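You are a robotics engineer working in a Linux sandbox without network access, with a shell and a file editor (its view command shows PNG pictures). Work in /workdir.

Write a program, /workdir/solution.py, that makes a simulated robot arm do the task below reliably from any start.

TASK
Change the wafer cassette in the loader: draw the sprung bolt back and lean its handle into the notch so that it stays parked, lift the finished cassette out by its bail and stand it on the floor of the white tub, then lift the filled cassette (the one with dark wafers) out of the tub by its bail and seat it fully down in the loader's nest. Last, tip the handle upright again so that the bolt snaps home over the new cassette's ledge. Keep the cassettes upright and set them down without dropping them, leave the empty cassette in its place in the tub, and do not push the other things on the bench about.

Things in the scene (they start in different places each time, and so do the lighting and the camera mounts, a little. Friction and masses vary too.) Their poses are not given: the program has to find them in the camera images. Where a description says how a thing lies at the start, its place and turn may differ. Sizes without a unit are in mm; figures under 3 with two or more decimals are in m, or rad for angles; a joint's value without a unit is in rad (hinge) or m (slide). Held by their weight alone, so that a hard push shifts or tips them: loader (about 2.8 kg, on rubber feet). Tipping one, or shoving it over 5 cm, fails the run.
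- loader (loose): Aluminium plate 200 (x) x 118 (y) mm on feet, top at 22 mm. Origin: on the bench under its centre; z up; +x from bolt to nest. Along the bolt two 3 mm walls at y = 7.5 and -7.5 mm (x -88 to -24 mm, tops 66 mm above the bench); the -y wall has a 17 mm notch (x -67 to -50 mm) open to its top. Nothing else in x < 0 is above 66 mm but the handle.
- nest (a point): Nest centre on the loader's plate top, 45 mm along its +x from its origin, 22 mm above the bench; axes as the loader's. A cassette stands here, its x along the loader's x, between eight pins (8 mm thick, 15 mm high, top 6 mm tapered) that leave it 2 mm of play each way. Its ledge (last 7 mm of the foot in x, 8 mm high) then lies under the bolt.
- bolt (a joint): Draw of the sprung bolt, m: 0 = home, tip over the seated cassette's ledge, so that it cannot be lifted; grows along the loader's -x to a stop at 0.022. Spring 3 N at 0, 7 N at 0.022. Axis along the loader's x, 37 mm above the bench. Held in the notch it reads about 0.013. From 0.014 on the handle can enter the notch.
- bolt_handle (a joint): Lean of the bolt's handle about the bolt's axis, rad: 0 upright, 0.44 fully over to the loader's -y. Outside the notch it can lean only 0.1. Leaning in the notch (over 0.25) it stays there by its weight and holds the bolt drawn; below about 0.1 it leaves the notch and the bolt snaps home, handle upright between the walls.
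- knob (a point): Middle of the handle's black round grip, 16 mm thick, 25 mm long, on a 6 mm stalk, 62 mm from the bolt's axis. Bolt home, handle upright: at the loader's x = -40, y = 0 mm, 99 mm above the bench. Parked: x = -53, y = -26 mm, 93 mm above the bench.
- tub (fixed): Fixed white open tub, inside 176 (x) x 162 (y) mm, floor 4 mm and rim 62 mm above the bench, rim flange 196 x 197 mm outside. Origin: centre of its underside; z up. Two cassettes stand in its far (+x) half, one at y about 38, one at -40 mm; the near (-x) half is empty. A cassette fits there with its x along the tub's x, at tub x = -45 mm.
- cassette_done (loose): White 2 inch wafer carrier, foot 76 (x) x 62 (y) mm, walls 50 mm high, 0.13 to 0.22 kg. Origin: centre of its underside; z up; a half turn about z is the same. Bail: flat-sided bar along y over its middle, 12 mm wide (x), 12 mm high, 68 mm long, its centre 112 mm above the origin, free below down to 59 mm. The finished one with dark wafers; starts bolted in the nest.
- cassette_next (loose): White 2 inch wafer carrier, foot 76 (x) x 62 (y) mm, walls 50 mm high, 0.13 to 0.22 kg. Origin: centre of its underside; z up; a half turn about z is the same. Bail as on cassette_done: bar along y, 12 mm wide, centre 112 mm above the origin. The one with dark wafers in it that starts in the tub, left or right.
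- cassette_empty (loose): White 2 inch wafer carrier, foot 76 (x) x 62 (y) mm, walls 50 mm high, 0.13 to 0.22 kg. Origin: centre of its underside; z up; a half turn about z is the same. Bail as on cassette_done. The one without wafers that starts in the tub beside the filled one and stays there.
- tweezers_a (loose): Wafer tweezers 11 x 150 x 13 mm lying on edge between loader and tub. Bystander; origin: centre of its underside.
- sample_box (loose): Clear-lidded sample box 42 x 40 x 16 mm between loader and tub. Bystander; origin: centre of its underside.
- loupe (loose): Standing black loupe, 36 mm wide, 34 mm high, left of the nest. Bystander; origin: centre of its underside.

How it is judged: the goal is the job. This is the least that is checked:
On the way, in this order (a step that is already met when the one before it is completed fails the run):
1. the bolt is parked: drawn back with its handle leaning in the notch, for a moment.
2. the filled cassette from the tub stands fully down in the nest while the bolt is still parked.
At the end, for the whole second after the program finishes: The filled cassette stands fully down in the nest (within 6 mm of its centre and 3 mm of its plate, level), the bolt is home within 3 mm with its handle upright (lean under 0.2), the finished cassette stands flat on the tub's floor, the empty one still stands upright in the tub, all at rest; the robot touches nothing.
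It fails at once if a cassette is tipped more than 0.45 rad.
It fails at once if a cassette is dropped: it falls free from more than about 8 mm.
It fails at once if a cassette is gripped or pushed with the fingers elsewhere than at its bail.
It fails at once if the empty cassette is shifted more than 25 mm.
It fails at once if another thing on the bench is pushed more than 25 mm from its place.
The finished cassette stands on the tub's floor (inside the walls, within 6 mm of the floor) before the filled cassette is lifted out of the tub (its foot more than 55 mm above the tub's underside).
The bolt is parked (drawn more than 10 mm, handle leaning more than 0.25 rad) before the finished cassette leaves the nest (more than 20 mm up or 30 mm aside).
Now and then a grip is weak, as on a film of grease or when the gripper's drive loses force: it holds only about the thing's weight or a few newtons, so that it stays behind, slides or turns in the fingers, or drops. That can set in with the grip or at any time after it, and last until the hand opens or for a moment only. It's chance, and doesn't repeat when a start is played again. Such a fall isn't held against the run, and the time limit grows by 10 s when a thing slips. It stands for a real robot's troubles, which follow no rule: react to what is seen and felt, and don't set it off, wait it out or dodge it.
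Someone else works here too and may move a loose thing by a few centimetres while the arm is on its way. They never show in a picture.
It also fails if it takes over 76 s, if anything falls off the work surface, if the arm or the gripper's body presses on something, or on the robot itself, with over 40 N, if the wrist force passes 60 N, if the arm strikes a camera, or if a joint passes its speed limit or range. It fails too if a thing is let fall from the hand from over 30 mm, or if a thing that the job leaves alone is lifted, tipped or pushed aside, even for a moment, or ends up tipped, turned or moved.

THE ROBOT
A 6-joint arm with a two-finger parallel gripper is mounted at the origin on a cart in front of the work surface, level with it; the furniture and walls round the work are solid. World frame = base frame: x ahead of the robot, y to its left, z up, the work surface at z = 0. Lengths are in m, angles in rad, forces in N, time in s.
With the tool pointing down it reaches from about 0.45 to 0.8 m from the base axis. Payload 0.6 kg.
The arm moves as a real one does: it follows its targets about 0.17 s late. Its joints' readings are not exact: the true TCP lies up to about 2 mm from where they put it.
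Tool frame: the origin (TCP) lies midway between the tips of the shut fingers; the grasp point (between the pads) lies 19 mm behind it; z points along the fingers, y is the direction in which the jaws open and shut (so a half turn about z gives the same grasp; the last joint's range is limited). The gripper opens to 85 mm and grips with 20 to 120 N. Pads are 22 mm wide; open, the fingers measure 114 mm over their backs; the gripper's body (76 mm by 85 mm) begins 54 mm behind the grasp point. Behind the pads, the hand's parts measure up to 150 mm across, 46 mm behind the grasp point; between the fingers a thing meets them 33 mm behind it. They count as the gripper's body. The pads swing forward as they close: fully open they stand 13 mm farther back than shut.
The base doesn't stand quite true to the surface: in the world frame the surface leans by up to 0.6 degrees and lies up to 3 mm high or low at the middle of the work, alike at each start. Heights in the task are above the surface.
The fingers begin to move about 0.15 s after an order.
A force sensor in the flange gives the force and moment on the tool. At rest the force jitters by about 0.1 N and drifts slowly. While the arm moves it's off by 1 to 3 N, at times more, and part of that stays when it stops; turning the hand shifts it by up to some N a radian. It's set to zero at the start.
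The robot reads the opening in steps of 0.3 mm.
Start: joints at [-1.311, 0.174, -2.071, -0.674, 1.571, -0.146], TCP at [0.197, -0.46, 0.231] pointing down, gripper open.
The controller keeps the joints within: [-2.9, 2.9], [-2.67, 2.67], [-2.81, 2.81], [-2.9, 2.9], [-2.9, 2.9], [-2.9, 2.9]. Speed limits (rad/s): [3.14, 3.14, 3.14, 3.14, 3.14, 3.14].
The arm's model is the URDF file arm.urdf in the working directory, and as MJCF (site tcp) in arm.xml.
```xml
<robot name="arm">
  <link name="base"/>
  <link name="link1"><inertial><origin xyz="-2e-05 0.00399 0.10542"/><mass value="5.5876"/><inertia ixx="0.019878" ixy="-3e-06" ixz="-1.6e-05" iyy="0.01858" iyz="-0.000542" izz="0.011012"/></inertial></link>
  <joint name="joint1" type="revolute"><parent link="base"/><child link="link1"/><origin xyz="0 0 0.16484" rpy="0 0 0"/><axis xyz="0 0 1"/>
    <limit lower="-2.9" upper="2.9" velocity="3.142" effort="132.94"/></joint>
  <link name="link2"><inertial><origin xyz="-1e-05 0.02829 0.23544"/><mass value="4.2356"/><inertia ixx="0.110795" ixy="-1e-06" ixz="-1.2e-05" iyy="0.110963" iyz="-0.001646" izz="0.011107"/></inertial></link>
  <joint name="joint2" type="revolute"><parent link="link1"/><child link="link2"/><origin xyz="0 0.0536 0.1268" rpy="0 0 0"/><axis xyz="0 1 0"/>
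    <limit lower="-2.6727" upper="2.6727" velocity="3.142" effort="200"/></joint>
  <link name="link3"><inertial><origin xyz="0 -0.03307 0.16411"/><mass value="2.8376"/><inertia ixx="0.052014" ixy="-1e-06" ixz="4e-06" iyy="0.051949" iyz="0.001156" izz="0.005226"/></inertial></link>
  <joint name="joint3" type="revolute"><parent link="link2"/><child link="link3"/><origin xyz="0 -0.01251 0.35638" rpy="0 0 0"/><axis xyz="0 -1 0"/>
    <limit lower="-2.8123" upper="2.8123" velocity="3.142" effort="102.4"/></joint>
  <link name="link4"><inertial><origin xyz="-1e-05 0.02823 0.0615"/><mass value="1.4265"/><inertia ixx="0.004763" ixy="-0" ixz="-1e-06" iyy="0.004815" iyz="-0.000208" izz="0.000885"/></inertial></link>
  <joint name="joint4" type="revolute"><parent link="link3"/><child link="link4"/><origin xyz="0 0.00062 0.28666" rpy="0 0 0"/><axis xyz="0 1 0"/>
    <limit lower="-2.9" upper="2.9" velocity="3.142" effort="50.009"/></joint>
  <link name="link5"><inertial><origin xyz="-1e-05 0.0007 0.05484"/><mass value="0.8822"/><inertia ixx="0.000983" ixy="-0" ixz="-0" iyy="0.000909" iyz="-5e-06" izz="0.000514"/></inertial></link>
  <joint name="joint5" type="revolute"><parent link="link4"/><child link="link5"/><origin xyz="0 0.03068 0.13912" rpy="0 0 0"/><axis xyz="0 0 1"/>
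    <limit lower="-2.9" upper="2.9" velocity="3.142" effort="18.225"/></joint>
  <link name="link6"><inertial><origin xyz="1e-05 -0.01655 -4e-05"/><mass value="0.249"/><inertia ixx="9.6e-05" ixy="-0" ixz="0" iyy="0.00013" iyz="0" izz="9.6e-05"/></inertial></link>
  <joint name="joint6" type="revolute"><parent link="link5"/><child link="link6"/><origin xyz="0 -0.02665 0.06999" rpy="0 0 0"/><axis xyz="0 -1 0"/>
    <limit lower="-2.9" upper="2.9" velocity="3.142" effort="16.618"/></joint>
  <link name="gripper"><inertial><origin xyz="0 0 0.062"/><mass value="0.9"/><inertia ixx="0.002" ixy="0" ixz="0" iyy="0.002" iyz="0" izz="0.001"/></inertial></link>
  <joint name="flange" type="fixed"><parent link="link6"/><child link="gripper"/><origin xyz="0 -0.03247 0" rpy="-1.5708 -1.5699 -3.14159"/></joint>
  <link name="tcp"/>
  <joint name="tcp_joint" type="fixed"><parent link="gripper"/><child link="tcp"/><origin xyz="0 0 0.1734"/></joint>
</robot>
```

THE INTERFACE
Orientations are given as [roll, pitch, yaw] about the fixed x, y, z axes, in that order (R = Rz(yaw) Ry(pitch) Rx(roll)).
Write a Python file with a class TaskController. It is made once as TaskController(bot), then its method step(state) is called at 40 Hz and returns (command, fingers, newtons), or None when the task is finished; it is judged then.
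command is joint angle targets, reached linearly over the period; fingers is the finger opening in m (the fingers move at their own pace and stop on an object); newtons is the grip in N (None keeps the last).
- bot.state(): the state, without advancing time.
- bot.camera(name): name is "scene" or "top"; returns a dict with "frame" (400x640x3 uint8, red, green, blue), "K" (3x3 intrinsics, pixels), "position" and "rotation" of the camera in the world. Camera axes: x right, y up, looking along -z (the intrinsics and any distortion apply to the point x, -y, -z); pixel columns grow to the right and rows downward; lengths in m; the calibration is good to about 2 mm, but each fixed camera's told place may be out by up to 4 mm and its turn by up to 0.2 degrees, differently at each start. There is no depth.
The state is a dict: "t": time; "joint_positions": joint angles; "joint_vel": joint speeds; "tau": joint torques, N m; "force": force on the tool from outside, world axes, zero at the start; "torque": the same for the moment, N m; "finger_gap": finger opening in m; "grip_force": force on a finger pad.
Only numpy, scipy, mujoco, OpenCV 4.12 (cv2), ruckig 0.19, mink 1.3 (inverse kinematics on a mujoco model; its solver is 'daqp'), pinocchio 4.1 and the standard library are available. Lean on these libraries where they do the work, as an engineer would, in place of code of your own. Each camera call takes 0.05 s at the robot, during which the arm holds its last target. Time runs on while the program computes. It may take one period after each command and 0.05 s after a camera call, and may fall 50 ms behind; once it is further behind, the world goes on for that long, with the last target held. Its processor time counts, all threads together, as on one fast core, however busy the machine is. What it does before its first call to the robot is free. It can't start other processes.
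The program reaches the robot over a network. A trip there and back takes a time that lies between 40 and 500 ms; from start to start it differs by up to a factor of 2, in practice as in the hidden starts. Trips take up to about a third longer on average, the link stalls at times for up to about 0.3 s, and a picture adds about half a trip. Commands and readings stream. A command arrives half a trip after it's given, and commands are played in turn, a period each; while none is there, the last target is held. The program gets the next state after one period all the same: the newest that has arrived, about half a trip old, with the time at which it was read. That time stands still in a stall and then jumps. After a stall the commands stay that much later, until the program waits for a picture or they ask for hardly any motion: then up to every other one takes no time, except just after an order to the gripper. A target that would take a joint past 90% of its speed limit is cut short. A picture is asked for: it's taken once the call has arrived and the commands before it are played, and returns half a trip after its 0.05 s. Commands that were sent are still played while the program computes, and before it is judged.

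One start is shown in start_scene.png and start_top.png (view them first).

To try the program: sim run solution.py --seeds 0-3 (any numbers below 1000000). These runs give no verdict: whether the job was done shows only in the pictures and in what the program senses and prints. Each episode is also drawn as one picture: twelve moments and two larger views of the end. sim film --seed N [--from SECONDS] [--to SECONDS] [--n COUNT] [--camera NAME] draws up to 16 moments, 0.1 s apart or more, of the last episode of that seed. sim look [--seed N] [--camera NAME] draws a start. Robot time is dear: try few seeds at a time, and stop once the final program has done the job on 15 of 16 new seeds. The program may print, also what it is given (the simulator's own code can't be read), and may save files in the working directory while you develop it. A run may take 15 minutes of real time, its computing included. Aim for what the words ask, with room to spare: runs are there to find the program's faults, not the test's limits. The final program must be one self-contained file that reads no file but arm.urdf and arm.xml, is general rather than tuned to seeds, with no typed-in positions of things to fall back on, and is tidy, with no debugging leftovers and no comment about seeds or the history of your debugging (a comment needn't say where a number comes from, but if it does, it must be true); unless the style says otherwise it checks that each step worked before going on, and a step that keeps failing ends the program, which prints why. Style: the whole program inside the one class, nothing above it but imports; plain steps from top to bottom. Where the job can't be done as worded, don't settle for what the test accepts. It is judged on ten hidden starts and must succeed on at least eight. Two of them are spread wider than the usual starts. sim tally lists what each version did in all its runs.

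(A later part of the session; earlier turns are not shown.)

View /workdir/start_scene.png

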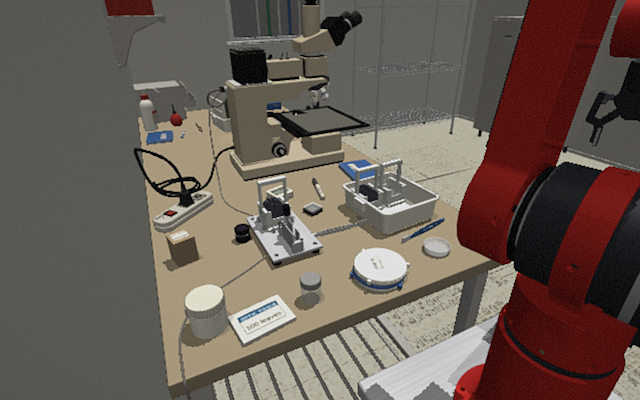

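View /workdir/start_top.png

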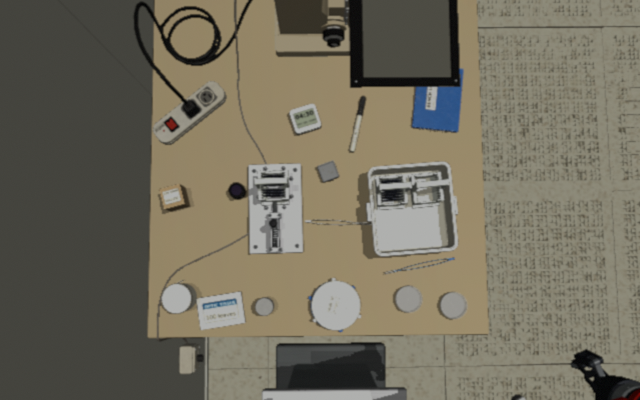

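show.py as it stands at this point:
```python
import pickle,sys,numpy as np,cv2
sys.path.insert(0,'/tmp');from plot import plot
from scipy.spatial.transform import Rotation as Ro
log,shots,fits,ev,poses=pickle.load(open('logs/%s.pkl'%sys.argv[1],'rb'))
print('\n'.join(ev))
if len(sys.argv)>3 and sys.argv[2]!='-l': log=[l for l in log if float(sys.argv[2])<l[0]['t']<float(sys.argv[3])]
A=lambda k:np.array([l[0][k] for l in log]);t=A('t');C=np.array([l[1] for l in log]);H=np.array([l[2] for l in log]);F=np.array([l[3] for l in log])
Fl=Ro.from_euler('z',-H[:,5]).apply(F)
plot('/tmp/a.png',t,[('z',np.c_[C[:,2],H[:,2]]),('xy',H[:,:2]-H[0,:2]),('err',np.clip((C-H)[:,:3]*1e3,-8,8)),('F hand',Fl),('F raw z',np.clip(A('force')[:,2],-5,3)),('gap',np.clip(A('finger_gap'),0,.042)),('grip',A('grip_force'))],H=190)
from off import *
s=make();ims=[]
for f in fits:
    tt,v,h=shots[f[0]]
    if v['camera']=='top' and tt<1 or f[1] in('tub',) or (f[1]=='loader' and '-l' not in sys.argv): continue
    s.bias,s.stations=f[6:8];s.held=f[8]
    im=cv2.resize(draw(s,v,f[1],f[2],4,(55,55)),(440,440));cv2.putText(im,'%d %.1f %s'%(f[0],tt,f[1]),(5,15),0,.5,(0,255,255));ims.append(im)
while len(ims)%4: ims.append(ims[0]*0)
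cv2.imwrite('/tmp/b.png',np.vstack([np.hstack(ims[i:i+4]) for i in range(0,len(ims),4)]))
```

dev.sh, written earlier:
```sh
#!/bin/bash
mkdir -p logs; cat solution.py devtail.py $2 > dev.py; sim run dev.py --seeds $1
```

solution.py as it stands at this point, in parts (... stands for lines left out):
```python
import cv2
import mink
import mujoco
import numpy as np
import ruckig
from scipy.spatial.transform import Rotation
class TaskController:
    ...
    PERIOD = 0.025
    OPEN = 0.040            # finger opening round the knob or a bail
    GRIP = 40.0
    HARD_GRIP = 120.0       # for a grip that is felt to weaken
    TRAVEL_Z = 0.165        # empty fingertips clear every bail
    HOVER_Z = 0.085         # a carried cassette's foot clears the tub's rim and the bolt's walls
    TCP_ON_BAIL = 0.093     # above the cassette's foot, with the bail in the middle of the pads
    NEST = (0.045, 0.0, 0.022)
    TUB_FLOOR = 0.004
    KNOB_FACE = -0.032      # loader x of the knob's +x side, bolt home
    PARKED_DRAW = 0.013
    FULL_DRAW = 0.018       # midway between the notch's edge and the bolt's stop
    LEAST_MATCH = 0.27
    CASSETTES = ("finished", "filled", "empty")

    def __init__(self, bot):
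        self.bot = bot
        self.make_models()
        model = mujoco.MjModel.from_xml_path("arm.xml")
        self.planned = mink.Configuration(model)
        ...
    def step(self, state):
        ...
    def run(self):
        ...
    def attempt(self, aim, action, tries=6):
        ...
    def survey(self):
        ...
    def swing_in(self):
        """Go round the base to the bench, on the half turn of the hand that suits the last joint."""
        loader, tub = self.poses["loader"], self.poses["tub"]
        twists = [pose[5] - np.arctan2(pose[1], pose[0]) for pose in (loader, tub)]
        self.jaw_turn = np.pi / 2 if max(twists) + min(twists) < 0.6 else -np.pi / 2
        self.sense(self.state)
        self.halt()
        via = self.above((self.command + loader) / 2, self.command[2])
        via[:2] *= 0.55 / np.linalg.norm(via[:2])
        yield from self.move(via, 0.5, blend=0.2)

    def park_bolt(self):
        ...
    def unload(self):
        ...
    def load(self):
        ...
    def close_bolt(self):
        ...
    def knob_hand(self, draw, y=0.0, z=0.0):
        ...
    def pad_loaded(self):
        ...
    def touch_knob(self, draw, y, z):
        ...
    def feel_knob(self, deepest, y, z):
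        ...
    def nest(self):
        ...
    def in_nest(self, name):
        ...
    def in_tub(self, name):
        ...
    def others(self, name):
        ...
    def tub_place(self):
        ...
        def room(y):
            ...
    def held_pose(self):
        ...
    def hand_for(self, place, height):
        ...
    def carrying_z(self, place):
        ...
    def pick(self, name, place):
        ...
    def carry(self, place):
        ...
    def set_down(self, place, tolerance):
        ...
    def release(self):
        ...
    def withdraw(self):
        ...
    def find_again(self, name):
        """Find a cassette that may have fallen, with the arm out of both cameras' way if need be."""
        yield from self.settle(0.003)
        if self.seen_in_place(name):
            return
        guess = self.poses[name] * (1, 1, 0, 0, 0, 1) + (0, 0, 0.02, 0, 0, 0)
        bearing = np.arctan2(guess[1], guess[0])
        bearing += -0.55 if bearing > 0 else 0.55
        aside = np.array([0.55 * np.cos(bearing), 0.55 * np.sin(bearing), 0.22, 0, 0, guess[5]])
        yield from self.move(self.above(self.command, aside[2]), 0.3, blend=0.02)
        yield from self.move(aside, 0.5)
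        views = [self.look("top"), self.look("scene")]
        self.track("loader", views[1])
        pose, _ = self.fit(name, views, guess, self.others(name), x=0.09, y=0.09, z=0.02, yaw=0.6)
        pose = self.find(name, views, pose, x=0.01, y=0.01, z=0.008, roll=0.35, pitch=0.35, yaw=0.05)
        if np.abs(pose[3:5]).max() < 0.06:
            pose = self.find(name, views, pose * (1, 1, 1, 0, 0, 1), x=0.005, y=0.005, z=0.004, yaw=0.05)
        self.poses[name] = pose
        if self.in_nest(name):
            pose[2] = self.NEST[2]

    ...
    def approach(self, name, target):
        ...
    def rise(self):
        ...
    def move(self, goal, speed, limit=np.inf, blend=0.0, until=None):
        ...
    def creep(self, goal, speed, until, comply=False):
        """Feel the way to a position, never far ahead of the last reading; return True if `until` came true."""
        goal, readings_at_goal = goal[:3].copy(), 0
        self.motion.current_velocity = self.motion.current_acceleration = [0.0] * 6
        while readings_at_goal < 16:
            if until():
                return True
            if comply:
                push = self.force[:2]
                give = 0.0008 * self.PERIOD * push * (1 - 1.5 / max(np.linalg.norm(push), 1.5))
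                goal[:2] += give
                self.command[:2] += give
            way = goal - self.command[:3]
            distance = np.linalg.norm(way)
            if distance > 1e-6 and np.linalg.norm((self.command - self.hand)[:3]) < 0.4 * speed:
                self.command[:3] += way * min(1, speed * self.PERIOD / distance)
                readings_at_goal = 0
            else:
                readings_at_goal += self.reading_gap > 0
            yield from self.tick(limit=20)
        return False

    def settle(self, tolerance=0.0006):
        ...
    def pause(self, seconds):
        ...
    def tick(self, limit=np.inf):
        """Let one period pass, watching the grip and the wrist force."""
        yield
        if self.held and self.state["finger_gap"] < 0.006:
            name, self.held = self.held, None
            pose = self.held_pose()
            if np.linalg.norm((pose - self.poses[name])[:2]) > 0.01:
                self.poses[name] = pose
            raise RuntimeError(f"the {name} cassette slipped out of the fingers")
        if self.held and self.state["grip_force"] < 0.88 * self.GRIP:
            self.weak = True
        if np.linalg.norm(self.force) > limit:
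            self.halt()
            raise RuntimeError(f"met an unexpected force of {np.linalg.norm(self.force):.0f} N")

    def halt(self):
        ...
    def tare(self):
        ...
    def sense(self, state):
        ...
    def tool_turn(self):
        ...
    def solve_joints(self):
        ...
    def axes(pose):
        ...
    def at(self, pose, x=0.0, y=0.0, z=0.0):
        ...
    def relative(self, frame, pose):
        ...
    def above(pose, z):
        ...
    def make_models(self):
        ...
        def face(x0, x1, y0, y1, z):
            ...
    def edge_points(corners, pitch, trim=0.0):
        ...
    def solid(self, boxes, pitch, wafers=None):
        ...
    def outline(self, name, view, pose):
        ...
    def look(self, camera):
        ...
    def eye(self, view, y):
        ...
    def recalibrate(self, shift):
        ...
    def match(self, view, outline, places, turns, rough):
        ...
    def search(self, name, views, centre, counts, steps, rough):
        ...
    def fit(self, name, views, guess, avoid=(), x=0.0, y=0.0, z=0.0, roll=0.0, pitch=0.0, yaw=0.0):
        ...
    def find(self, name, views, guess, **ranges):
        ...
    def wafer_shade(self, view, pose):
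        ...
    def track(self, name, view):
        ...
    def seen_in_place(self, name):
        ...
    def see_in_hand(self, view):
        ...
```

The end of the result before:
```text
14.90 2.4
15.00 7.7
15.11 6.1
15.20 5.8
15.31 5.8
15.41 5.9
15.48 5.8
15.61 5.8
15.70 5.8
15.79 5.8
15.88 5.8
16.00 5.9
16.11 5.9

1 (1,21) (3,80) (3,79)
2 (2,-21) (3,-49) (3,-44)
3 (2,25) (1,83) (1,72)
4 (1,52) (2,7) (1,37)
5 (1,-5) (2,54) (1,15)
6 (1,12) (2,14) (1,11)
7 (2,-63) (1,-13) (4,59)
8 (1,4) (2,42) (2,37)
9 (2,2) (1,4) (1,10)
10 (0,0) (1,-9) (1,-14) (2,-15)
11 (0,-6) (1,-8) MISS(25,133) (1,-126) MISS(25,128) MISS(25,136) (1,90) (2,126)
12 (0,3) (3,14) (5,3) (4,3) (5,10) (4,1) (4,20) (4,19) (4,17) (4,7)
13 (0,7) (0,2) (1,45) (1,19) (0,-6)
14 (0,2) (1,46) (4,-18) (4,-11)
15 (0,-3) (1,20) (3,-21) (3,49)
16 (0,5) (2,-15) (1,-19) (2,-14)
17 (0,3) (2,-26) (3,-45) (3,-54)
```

```bash
cd /workdir; cat > inj.py <<'E'

Dev = TaskController
class TaskController(Dev):
    def __init__(s,bot):
        super().__init__(bot); s.done=set(); s.openfor=0; s.mode=None
    def swing_in(s):
        s.mode=int(abs(s.poses['tub'][0])*1e5)%2; print('mode',s.mode)
        L=s.at(s.poses['loader'],-.025,.02); L[5]+=.15; s.poses['loader']=L; s.poses['finished']=s.nest()
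        yield from super().swing_in()
    def step(s,st):
        r=super().step(st)
        if r is None: return r
        if s.held and s.held not in s.done:
            n=s.nest(); d=np.linalg.norm((s.hand-n)[:2])
            if s.held=='finished': go=(d>.11) if s.mode else s.hand[2]>.15
            else: go=(d<.012) if s.mode else d<.2
            if go: s.done.add(s.held); s.openfor=10; s.say('WEAK inject',s.held_pose()*1e3)
        if s.openfor>0:
            s.openfor-=1; return r[0],.018,r[2]
        return r
E
./dev.sh 30-33 inj.py
```

```text
seed 30: stopped at 76.00 s: out of time (76.0 s, 5.36 s of it while the program computed)
  peaks (forces smoothed over 0.04 s; joint_speed as a share of its limit): {'wrist_N': 8.6, 'joint_speed': 0.51}
  printed:
    mode 0
    14.8 s, trying to stand the finished cassette in the tub: the finished cassette slipped out of the fingers
    35.3 s, trying to seat the filled cassette in the nest: the filled cassette slipped out of the fingers
    41.9 s, trying to seat the filled cassette in the nest: the fingers did not close on the bail
    50.6 s, trying to seat the filled cassette in the nest: the fingers did not close on the bail
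    58.9 s, trying to seat the filled cassette in the nest: the fingers did not close on the bail
    67.6 s, trying to seat the filled cassette in the nest: the fingers did not close on the bail
seed 31: ran (38.69 s, 1.43 s of it while the program computed)
  peaks (forces smoothed over 0.04 s; joint_speed as a share of its limit): {'wrist_N': 36.66, 'joint_speed': 0.38}
  printed:
    mode 1
    16.5 s, trying to stand the finished cassette in the tub: the finished cassette slipped out of the fingers
    28.1 s, trying to stand the finished cassette in the tub: met an unexpected force of 12 N
    30.1 s, trying to stand the finished cassette in the tub: met an unexpected force of 12 N
    32.3 s, trying to stand the finished cassette in the tub: met an unexpected force of 10 N
    34.4 s, trying to stand the finished cassette in the tub: met an unexpected force of 8 N
    36.5 s, trying to stand the finished cassette in the tub: met an unexpected force of 10 N
    Stopped: could not stand the finished cassette in the tub in 6 tries
    logs/18.pkl
      3.2 MOVED loader [  21.2  -23.6    0.0    0.0    0.0 -149.8]
      7.2 KNOB 5.1
     15.9 WEAK inject [543.7  57.1 141.7  -0.0   2.0 -27.0]
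     16.1 WEAK 0.0 0.014504
     19.1 FOUND finished [ 636.2 -141.4   18.0   13.1 -455.0  277.0] False False
seed 32: ran (55.08 s, 4.65 s of it while the program computed)
  peaks (forces smoothed over 0.04 s; joint_speed as a share of its limit): {'wrist_N': 8.29, 'joint_speed': 0.31}
  printed:
    mode 1
    16.2 s, trying to stand the finished cassette in the tub: the finished cassette slipped out of the fingers
    23.5 s, trying to stand the finished cassette in the tub: the fingers did not close on the bail
    31.0 s, trying to stand the finished cassette in the tub: the fingers did not close on the bail
    38.2 s, trying to stand the finished cassette in the tub: the fingers did not close on the bail
    45.6 s, trying to stand the finished cassette in the tub: the fingers did not close on the bail
    52.9 s, trying to stand the finished cassette in the tub: the fingers did not close on the bail
    Stopped: could not stand the finished cassette in the tub in 6 tries
    logs/21.pkl
      3.7 MOVED loader [  21.8  -23.7    0.0    0.0    0.0 -146.2]
      7.6 KNOB 2.6
     15.6 WEAK inject [538.6 106.1 141.7   0.3   2.3 294.0]
     15.9 WEAK 20.03130465745926 0.011543999999999999
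     18.9 FOUND finished [ 529.6  -88.9   30.6   43.8   91.9 -105.8] False False
     26.2 FOUND finished [ 529.6  -89.0   30.6   43.8   91.9 -105.8] False False
     33.6 FOUND finished [ 529.1  -88.6   30.7   48.1   96.2 -105.8] False False
     40.7 FOUND finished [ 528.7  -88.7   30.6   48.1  100.6 -113.3] False False
     48.3 FOUND finished [ 529.1  -88.8   30.6   43.8   96.2 -105.8] False False
seed 33: ran (40.53 s, 2.3 s of it while the program computed)
  peaks (forces smoothed over 0.04 s; joint_speed as a share of its limit): {'wrist_N': 8.97, 'joint_speed': 0.38}
  printed:
    mode 1
    16.0 s, trying to stand the finished cassette in the tub: the finished cassette slipped out of the fingers
    26.0 s, trying to seat the filled cassette in the nest: the filled cassette slipped out of the fingers
    Cassette changed.
    logs/20.pkl
      3.1 MOVED loader [  21.5  -23.6    0.0    0.0    0.0 -146.2]
      7.0 KNOB 1.9
     15.4 WEAK inject [ 545.4   37.8   85.1   -0.3    1.3 -424.5]
     15.7 WEAK 19.796912670135498 0.011543999999999999
     18.0 FOUND finished [ 502.6 -115.1    4.0    0.0    0.0 -334.2] False True
     25.3 WEAK inject [ 575.2  139.5  142.0   -0.3    1.2 -596.0]
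     25.6 WEAK 0.0 0.014799999999999999
     28.2 FOUND filled [ 575.8  148.8   22.0    0.0    0.0 -635.4] True False
     34.0 KNOB 12.8
     37.3 KNOB 0.2
     38.7 END done/tub [ -41.5    6.2 -232.8] empty shift [ -1.3  -0.3 -22.5] filled/nest [ 0.0 -1.6 -7.5] loader [0.0 0.0 0.0]
seed 30 drawn, picture: /workdir/pics/film_39_30.png
seed 31 drawn, picture: /workdir/pics/film_39_31.png
seed 32 drawn, picture: /workdir/pics/film_39_32.png
seed 33 drawn, picture: /workdir/pics/film_39_33.png
4 run
```

```bash
cd /workdir; python - <<'E'
import cv2,numpy as np
r=[cv2.resize(cv2.imread('pics/film_39_%d.png'%i)[750:1050,100:1100],None,fx=1.7,fy=1.7) for i in (30,31,32)]
cv2.imwrite('/tmp/a.png',np.vstack(r))
E
sim film --seed 32 --from 15.6 --to 17.1 --n 8 --camera scene
```

View /tmp/a.png

```text
picture: /workdir/pics/part_0_32.png
```

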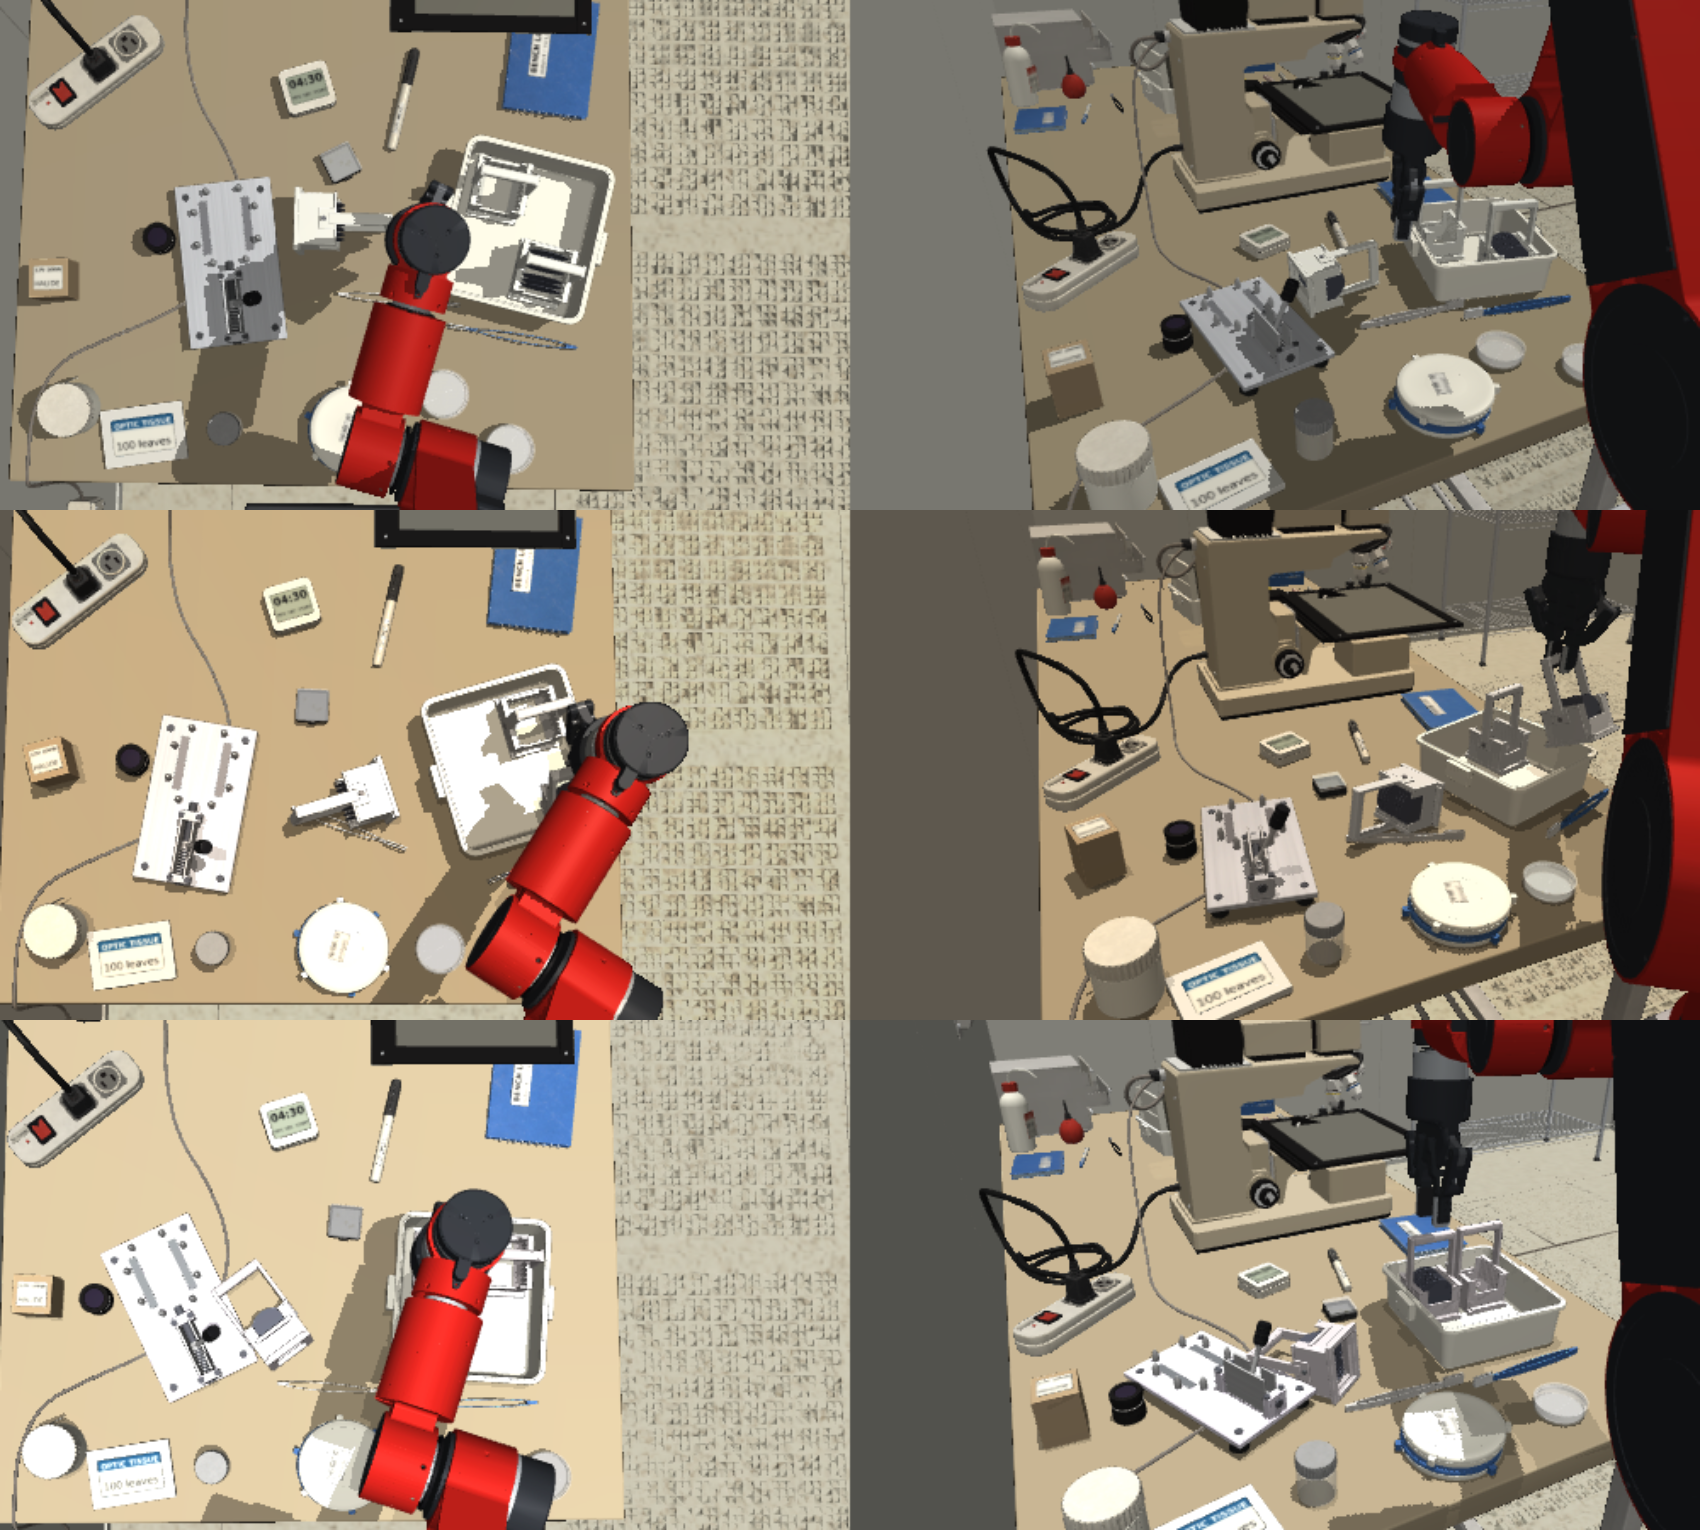

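```bash
cd /workdir; python - <<'E'
import pickle
for n in (15,18,19,20,21):
    try: ev=pickle.load(open('logs/%d.pkl'%n,'rb'))[3]
    except Exception as e: print(n,e);continue
    print(n);print('\n'.join([e for e in ev if ('fit fi' in e and ' top ' in e and float(e[:5])>12) or 'FOUND' in e][:9]))
E
```

```text
15
 22.6 fit finished top 10 [  2.5  -4.7 -15.5   0.0   0.0   0.0] 0.54 160ms
 22.6 fit finished top 10 [  0.3  -1.5   0.5 -30.6  -4.4   0.0] 0.56 484ms
 22.6 fit finished top 10 [-0.3  1.6 -0.5  0.0  0.0  0.0] 0.54 28ms
 22.6 FOUND finished [ 531.9 -238.1    4.5    0.0    0.0  202.9] False True
18
 19.1 fit finished top 8 [ 89.7  12.2  -7.8   0.0   0.0 135.0] 0.29 212ms
 19.1 fit finished top 8 [   8.8  -19.6    5.8   13.1 -455.0  -22.5] 0.38 552ms
 19.1 FOUND finished [ 636.2 -141.4   18.0   13.1 -455.0  277.0] False False
 19.1 fit filled top 10 [0.0 0.0 0.0 0.0 0.0 0.0] 0.59 4ms
 19.1 fit filled top 10 [0.0 0.0 0.0 0.0 0.0 0.0] 0.59 4ms
19
 18.1 fit finished top 8 [ 13.7  87.4   8.2   0.0   0.0 255.0] 0.46 192ms
 18.1 fit finished top 8 [   1.0  -13.3    2.1 -262.5  -13.1  -22.5] 0.59 548ms
 18.1 FOUND finished [ 580.6  146.1   30.4 -262.5  -13.1  265.2] False False
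 18.1 fit filled top 10 [ -0.0   0.3   0.0   0.0   0.0 -15.0] 0.49 4ms
 18.1 fit filled top 10 [-0.0  0.3  0.0  0.0  0.0  0.0] 0.49 4ms
 37.1 fit filled top 17 [ 14.7 -50.7 -18.0   0.0   0.0 -37.5] 0.25 192ms
 37.1 fit filled top 17 [  -5.9  -11.8    3.9 -240.6   30.6  -67.5] 0.28 561ms
 37.1 FOUND filled [ 596.3   82.3    5.9 -240.6   30.6    6.4] False False
 44.7 fit filled top 21 [-22.5 -89.1  -8.0   0.0   0.0  -7.5] 0.28 180ms
20
 18.0 fit finished top 8 [  -5.8   32.0  -15.8    0.0    0.0 -202.5] 0.43 176ms
 18.0 fit finished top 8 [  1.8  -1.2  -0.2 -21.9 -13.1   7.5] 0.44 524ms
 18.0 fit finished top 8 [-1.6  1.2 -0.0  0.0  0.0 -7.5] 0.44 32ms
 18.0 FOUND finished [ 502.6 -115.1    4.0    0.0    0.0 -334.2] False True
 28.2 fit filled top 12 [-0.3 -1.9  1.2  0.0  0.0 -7.5] 0.52 200ms
 28.2 fit filled top 12 [ 0.6  0.3 -0.3  4.4 -4.4  0.0] 0.52 551ms
 28.2 fit filled top 12 [-0.6 -0.3  0.3  0.0  0.0  0.0] 0.52 36ms
 28.2 FOUND filled [ 575.8  148.8   22.0    0.0    0.0 -635.4] True False
 38.7 fit finished top 16 [0.0 0.3 0.0 0.0 0.0 0.0] 0.45 4ms
21
 18.9 fit finished top 8 [  27.5    0.3   10.5    0.0    0.0 -127.5] 0.34 184ms
 18.9 fit finished top 8 [ -6.1   2.8   0.1  43.8  91.9 -45.0] 0.35 544ms
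 18.9 FOUND finished [ 529.6  -88.9   30.6   43.8   91.9 -105.8] False False
 18.9 fit filled top 10 [0.0 0.0 0.0 0.0 0.0 0.0] 0.55 4ms
 18.9 fit filled top 10 [0.0 0.0 0.0 0.0 0.0 0.0] 0.55 4ms
 26.2 fit finished top 13 [ 5.9 -2.3 10.8  0.0  0.0 52.5] 0.34 206ms
 26.2 fit finished top 13 [ -5.8   2.5  -0.2  43.8  91.9 -52.5] 0.35 558ms
 26.2 FOUND finished [ 529.6  -89.0   30.6   43.8   91.9 -105.8] False False
 26.2 fit filled top 15 [0.0 0.0 0.0 0.0 0.0 0.0] 0.55 8ms
```

```bash
cd /workdir; python - <<'E'
s=open('solution.py').read()
a=s[s.index("        pose, _ = self.fit(name, views, guess"):s.index("        self.poses[name] = pose\n        if self.in_nest(name):\n            pose[2]")]
s=s.replace(a,'''        pose, score = self.fit(name, views, guess, self.others(name), x=0.09, y=0.09, z=0.02, yaw=0.6)
        if score > self.LEAST_MATCH + 0.04:
            pose, score = self.fit(name, views, pose, x=0.01, y=0.01, z=0.008, roll=0.35, pitch=0.35, yaw=0.05)
        if score < self.SURE_MATCH:
            raise RuntimeError(f"the {name} cassette is not seen standing anywhere; it may have fallen over")
        if np.abs(pose[3:5]).max() < 0.06:
            pose = self.find(name, views, pose * (1, 1, 1, 0, 0, 1), x=0.005, y=0.005, z=0.004, yaw=0.05)
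''')
s=s.replace("    LEAST_MATCH = 0.27\n","    LEAST_MATCH = 0.27      # edge score that confirms a thing near where it is expected\n    SURE_MATCH = 0.40       # edge score that tells a lost cassette from clutter\n")
s=s.replace("max(twists) + min(twists) < 0.6","sum(twists) < -0.26")
s=s.replace("goal, readings_at_goal = goal[:3].copy(), 0","goal, idle_readings = goal[:3].copy(), 0").replace("readings_at_goal < 16","idle_readings < 24").replace("readings_at_goal","idle_readings")
open('solution.py','w').write(s)
E
./dev.sh 40-47 | grep -v drawn; awk 'length>120' solution.py
```

```text
seed 40: ran (45.26 s, 0.58 s of it while the program computed)
  peaks (forces smoothed over 0.04 s; joint_speed as a share of its limit): {'wrist_N': 14.23, 'joint_speed': 0.44}
  printed:
    Cassette changed.
    logs/25.pkl
      5.7 KNOB -3.2
     19.8 RELEASE finished [-39.4 -38.4   3.8  -6.1  -6.5   0.1] [-2.0  1.5 11.0] False 43.35319519042969 [  0.0 -97.5   0.0] z 101.3
     28.0 MOVED loader [2.2 0.3 0.0 0.0 0.0 0.0]
     32.6 RELEASE filled [47.3  0.0 22.1 -0.4 -6.6  0.2] [-8.0 -1.7 13.5] False 44.92453157901764 [ -1.2 -89.8   0.0] z 111.8
     34.7 MOVED loader [-2.2 -0.0  0.0  0.0  0.0 -7.1]
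     38.2 KNOB 12.4
     41.8 KNOB 0.5
     43.4 END done/tub [-41.7 -35.4   0.0] empty shift [-0.0  0.3  0.0] filled/nest [2.2 0.6 0.0] loader [-0.3  0.0  0.0]
seed 41: ran (43.43 s, 0.53 s of it while the program computed)
  peaks (forces smoothed over 0.04 s; joint_speed as a share of its limit): {'wrist_N': 11.31, 'joint_speed': 0.42}
  printed:
    Cassette changed.
    logs/22.pkl
      5.6 KNOB -2.7
     19.4 RELEASE finished [-39.0 -37.9   4.2  -5.1  -7.5   0.1] [-3.4  2.3 12.0] False 43.421809673309326 [ -2.5 -97.2   0.0] z 101.4
     31.7 RELEASE filled [48.0 -0.7 22.0 -2.0 -8.0  0.1] [-3.1 -0.7 11.5] False 43.50539803504944 [  1.3 -88.5   0.0] z 110.5
     36.5 KNOB 12.8
     40.1 KNOB 0.3
     41.6 END done/tub [-41.7 -34.4   7.5] empty shift [0.0 0.0 0.0] filled/nest [  1.8  -1.0 -15.0] loader [0.0 0.0 0.0]
seed 42: ran (43.38 s, 0.58 s of it while the program computed)
  peaks (forces smoothed over 0.04 s; joint_speed as a share of its limit): {'wrist_N': 11.95, 'joint_speed': 0.51}
  printed:
    Cassette changed.
    logs/23.pkl
      5.9 KNOB 2.1
     20.0 RELEASE finished [-39.0 -37.3   3.4  -3.6  -7.5   0.1] [-2.0  1.3 11.0] False 43.6548775434494 [ -1.6 -97.5   0.0] z 100.9
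     31.5 RELEASE filled [48.2  0.8 19.8  2.0 -8.4  0.1] [-3.0 -0.6 11.9] False 43.355348110198975 [  0.9 -92.0   0.0] z 111.8
     36.4 KNOB 12.9
     40.0 KNOB 0.2
     41.5 END done/tub [-41.7 -34.5 -22.5] empty shift [0.0 0.0 0.0] filled/nest [ -1.2   0.3 -15.0] loader [-0.3 -0.0  0.0]
seed 43: ran (49.34 s, 0.84 s of it while the program computed)
  peaks (forces smoothed over 0.04 s; joint_speed as a share of its limit): {'wrist_N': 9.61, 'joint_speed': 0.42}
  printed:
    25.3 s, trying to seat the filled cassette in the nest: the grip went weak, so the cassette was put back
    Cassette changed.
    logs/24.pkl
      6.0 KNOB 0.6
     19.5 RELEASE finished [-38.8 -37.1   4.3  -2.9  -8.0   0.1] [-2.5  1.1 11.0] False 43.32190811634064 [ -1.2 -97.2   0.0] z 101.6
     24.5 WEAK 20.502015352249146 0.011543999999999999
     26.5 FOUND filled [ 659.5 -161.3    4.0    0.0    0.0 -183.6] False True
     31.9 WEAK 33.27066779136658 0.011248
     37.0 RELEASE filled [43.8 -0.3 21.2  0.7  2.8 -0.0] [0.4 0.2 0.3] True 27.455126345157623 [ -0.3 -88.2   0.0] z 109.5
     42.3 KNOB 12.8
     45.8 KNOB 0.1
     47.4 END done/tub [-40.8 -36.0   7.5] empty shift [0.0 0.0 0.0] filled/nest [-0.0  0.5 -3.9] loader [-0.6  0.3 -3.6]
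seed 44: ran (43.61 s, 0.69 s of it while the program computed)
  peaks (forces smoothed over 0.04 s; joint_speed as a share of its limit): {'wrist_N': 10.82, 'joint_speed': 0.42}
  printed:
    Cassette changed.
    logs/26.pkl
      6.1 KNOB 4.1
     19.2 RELEASE finished [-39.1 -37.5   5.4  -3.9  -7.4   0.1] [-2.8  1.8 11.2] False 43.467371463775635 [  1.2 -96.2   0.0] z 101.7
     31.8 RELEASE filled [48.0 -0.2 22.1 -0.8 -8.0  0.1] [-2.7 -0.5 11.2] False 44.811792969703674 [ -0.0 -87.8   0.0] z 109.8
     36.7 KNOB 12.9
     40.3 KNOB 0.4
     41.8 END done/tub [-39.8 -36.9   0.0] empty shift [0.6 0.3 0.0] filled/nest [ 1.5 -0.5 -3.9] loader [-0.6  0.3 -3.6]
seed 45: ran (57.09 s, 0.73 s of it while the program computed)
  peaks (forces smoothed over 0.04 s; joint_speed as a share of its limit): {'wrist_N': 11.78, 'joint_speed': 0.42}
  printed:
    13.6 s, trying to stand the finished cassette in the tub: the grip went weak, so the cassette was put back
    18.1 s, trying to stand the finished cassette in the tub: the grip went weak, so the cassette was put back
    23.0 s, trying to stand the finished cassette in the tub: the grip went weak, so the cassette was put back
    Cassette changed.
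    logs/27.pkl
      5.9 KNOB 5.4
     12.8 WEAK 18.708423972129822 0.011543999999999999
     14.7 FOUND finished [613.1 207.3  22.0   0.0   0.0 403.0] True False
     19.2 FOUND finished [613.1 207.3  22.0   0.0   0.0 403.0] True False
     22.1 WEAK 30.276716351509094 0.011248
     24.1 FOUND finished [613.1 207.3  22.0   0.0   0.0 403.0] True False
     33.6 RELEASE finished [-39.5 -37.3   5.0  -3.6  -6.4   0.2] [-2.7  1.7 11.1] False 43.85173201560974 [ -1.6 -96.3   0.0] z 101.2
     45.7 RELEASE filled [47.9 -0.5 21.9 -1.5 -7.8  0.1] [-2.5 -0.6 11.2] False 44.826353788375854 [ -0.3 -88.5   0.0] z 110.4
     50.4 KNOB 12.7
     53.9 KNOB 0.2
     55.3 END done/tub [-40.4 -35.0  15.0] empty shift [ 0.3 -0.0  0.0] filled/nest [-0.3  0.3  0.0] loader [0.6 0.0 0.0]
seed 46: ran (44.23 s, 0.52 s of it while the program computed)
  peaks (forces smoothed over 0.04 s; joint_speed as a share of its limit): {'wrist_N': 11.05, 'joint_speed': 0.44}
  printed:
    Cassette changed.
    logs/28.pkl
      5.8 KNOB 2.3
     19.9 RELEASE finished [-39.4 -38.2   4.5  -5.8  -6.7   0.1] [-2.1  1.4 11.2] False 43.977370262145996 [  2.5 -96.8   0.0] z 101.2
     27.8 MOVED loader [-2.2  0.6  0.0  0.0  0.0 -7.1]
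     32.6 RELEASE filled [48.0 -0.1 19.1 -0.4 -7.8  0.1] [-2.2  0.0 10.9] False 43.11373472213745 [ -0.9 -91.7   0.0] z 110.8
     37.3 KNOB 10.4
     40.9 KNOB 0.5
     42.4 END done/tub [-40.7 -38.5   0.0] empty shift [-0.0  1.2 -7.5] filled/nest [-2.5  1.2 15.0] loader [ 0.9 -0.3  0.0]
seed 47: ran (44.45 s, 0.67 s of it while the program computed)
  peaks (forces smoothed over 0.04 s; joint_speed as a share of its limit): {'wrist_N': 11.22, 'joint_speed': 0.39}
  printed:
    Cassette changed.
    logs/29.pkl
      6.2 KNOB 2.0
     20.1 RELEASE finished [-40.1 -37.7   6.2  -4.7  -4.7   0.1] [-1.9  1.8  9.4] False 43.42276096343994 [ -1.2 -95.0   0.0] z 101.2
     32.6 RELEASE filled [47.2  2.0 22.2  4.9 -6.1  0.2] [-2.8  0.4 10.1] False 44.86932814121246 [  2.5 -88.5   0.0] z 110.6
     37.6 KNOB 12.7
     41.1 KNOB 0.3
     42.6 END done/tub [-38.2 -37.9  -7.5] empty shift [0.0 0.0 0.0] filled/nest [-0.2  1.1  4.3] loader [ 0.0  0.0 10.7]
8 run
```

```bash
cd /workdir; python show.py 24 28 39 | grep -E "^ 3[0-9]"
```

View /tmp/a.png

```text
 31.9 WEAK 33.27066779136658 0.011248
 32.2 fit filled scene 14 [-0.0  0.3  8.8  0.0  0.0  0.0] 0.39 12ms
 32.2 fit filled scene 14 [-0.0 -0.0  8.8 -4.4  0.0  0.0] 0.39 24ms
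 32.2 inhand [ -0.0   0.3 -89.2   0.0   0.0   0.0]
 32.2 fit loader scene 14 [-1.2  0.9  0.0  0.0  0.0 -7.1] 0.55 12ms
 33.5 fit filled scene 15 [-0.0  0.3  7.7  0.0  0.0  0.0] 0.35 12ms
 33.5 fit filled scene 15 [ -0.0  -0.6   8.2 -13.1   0.0   0.0] 0.35 20ms
 33.5 inhand [ -0.0   0.3 -90.2   0.0   0.0   0.0]
 33.5 fit loader scene 15 [-1.6  0.9  0.0  0.0  0.0 -7.1] 0.47 16ms
 36.7 fit filled scene 16 [-0.0 -0.3  9.7  0.0  0.0  0.0] 0.32 16ms
 36.7 fit filled scene 16 [-0.0 -0.6  9.7 -4.4  0.0  0.0] 0.32 22ms
 36.7 inhand [ -0.0  -0.3 -88.2   0.0   0.0   0.0]
 37.0 RELEASE filled [43.8 -0.3 21.2  0.7  2.8 -0.0] [0.4 0.2 0.3] True 27.455126345157623 [ -0.3 -88.2   0.0] z 109.5
 37.9 fit filled scene 17 [-1.3  0.3  0.0  0.0  0.0  0.0] 0.31 16ms
 39.1 fit loader scene 18 [-0.3  0.0  0.0  0.0  0.0 -3.6] 0.54 16ms
```

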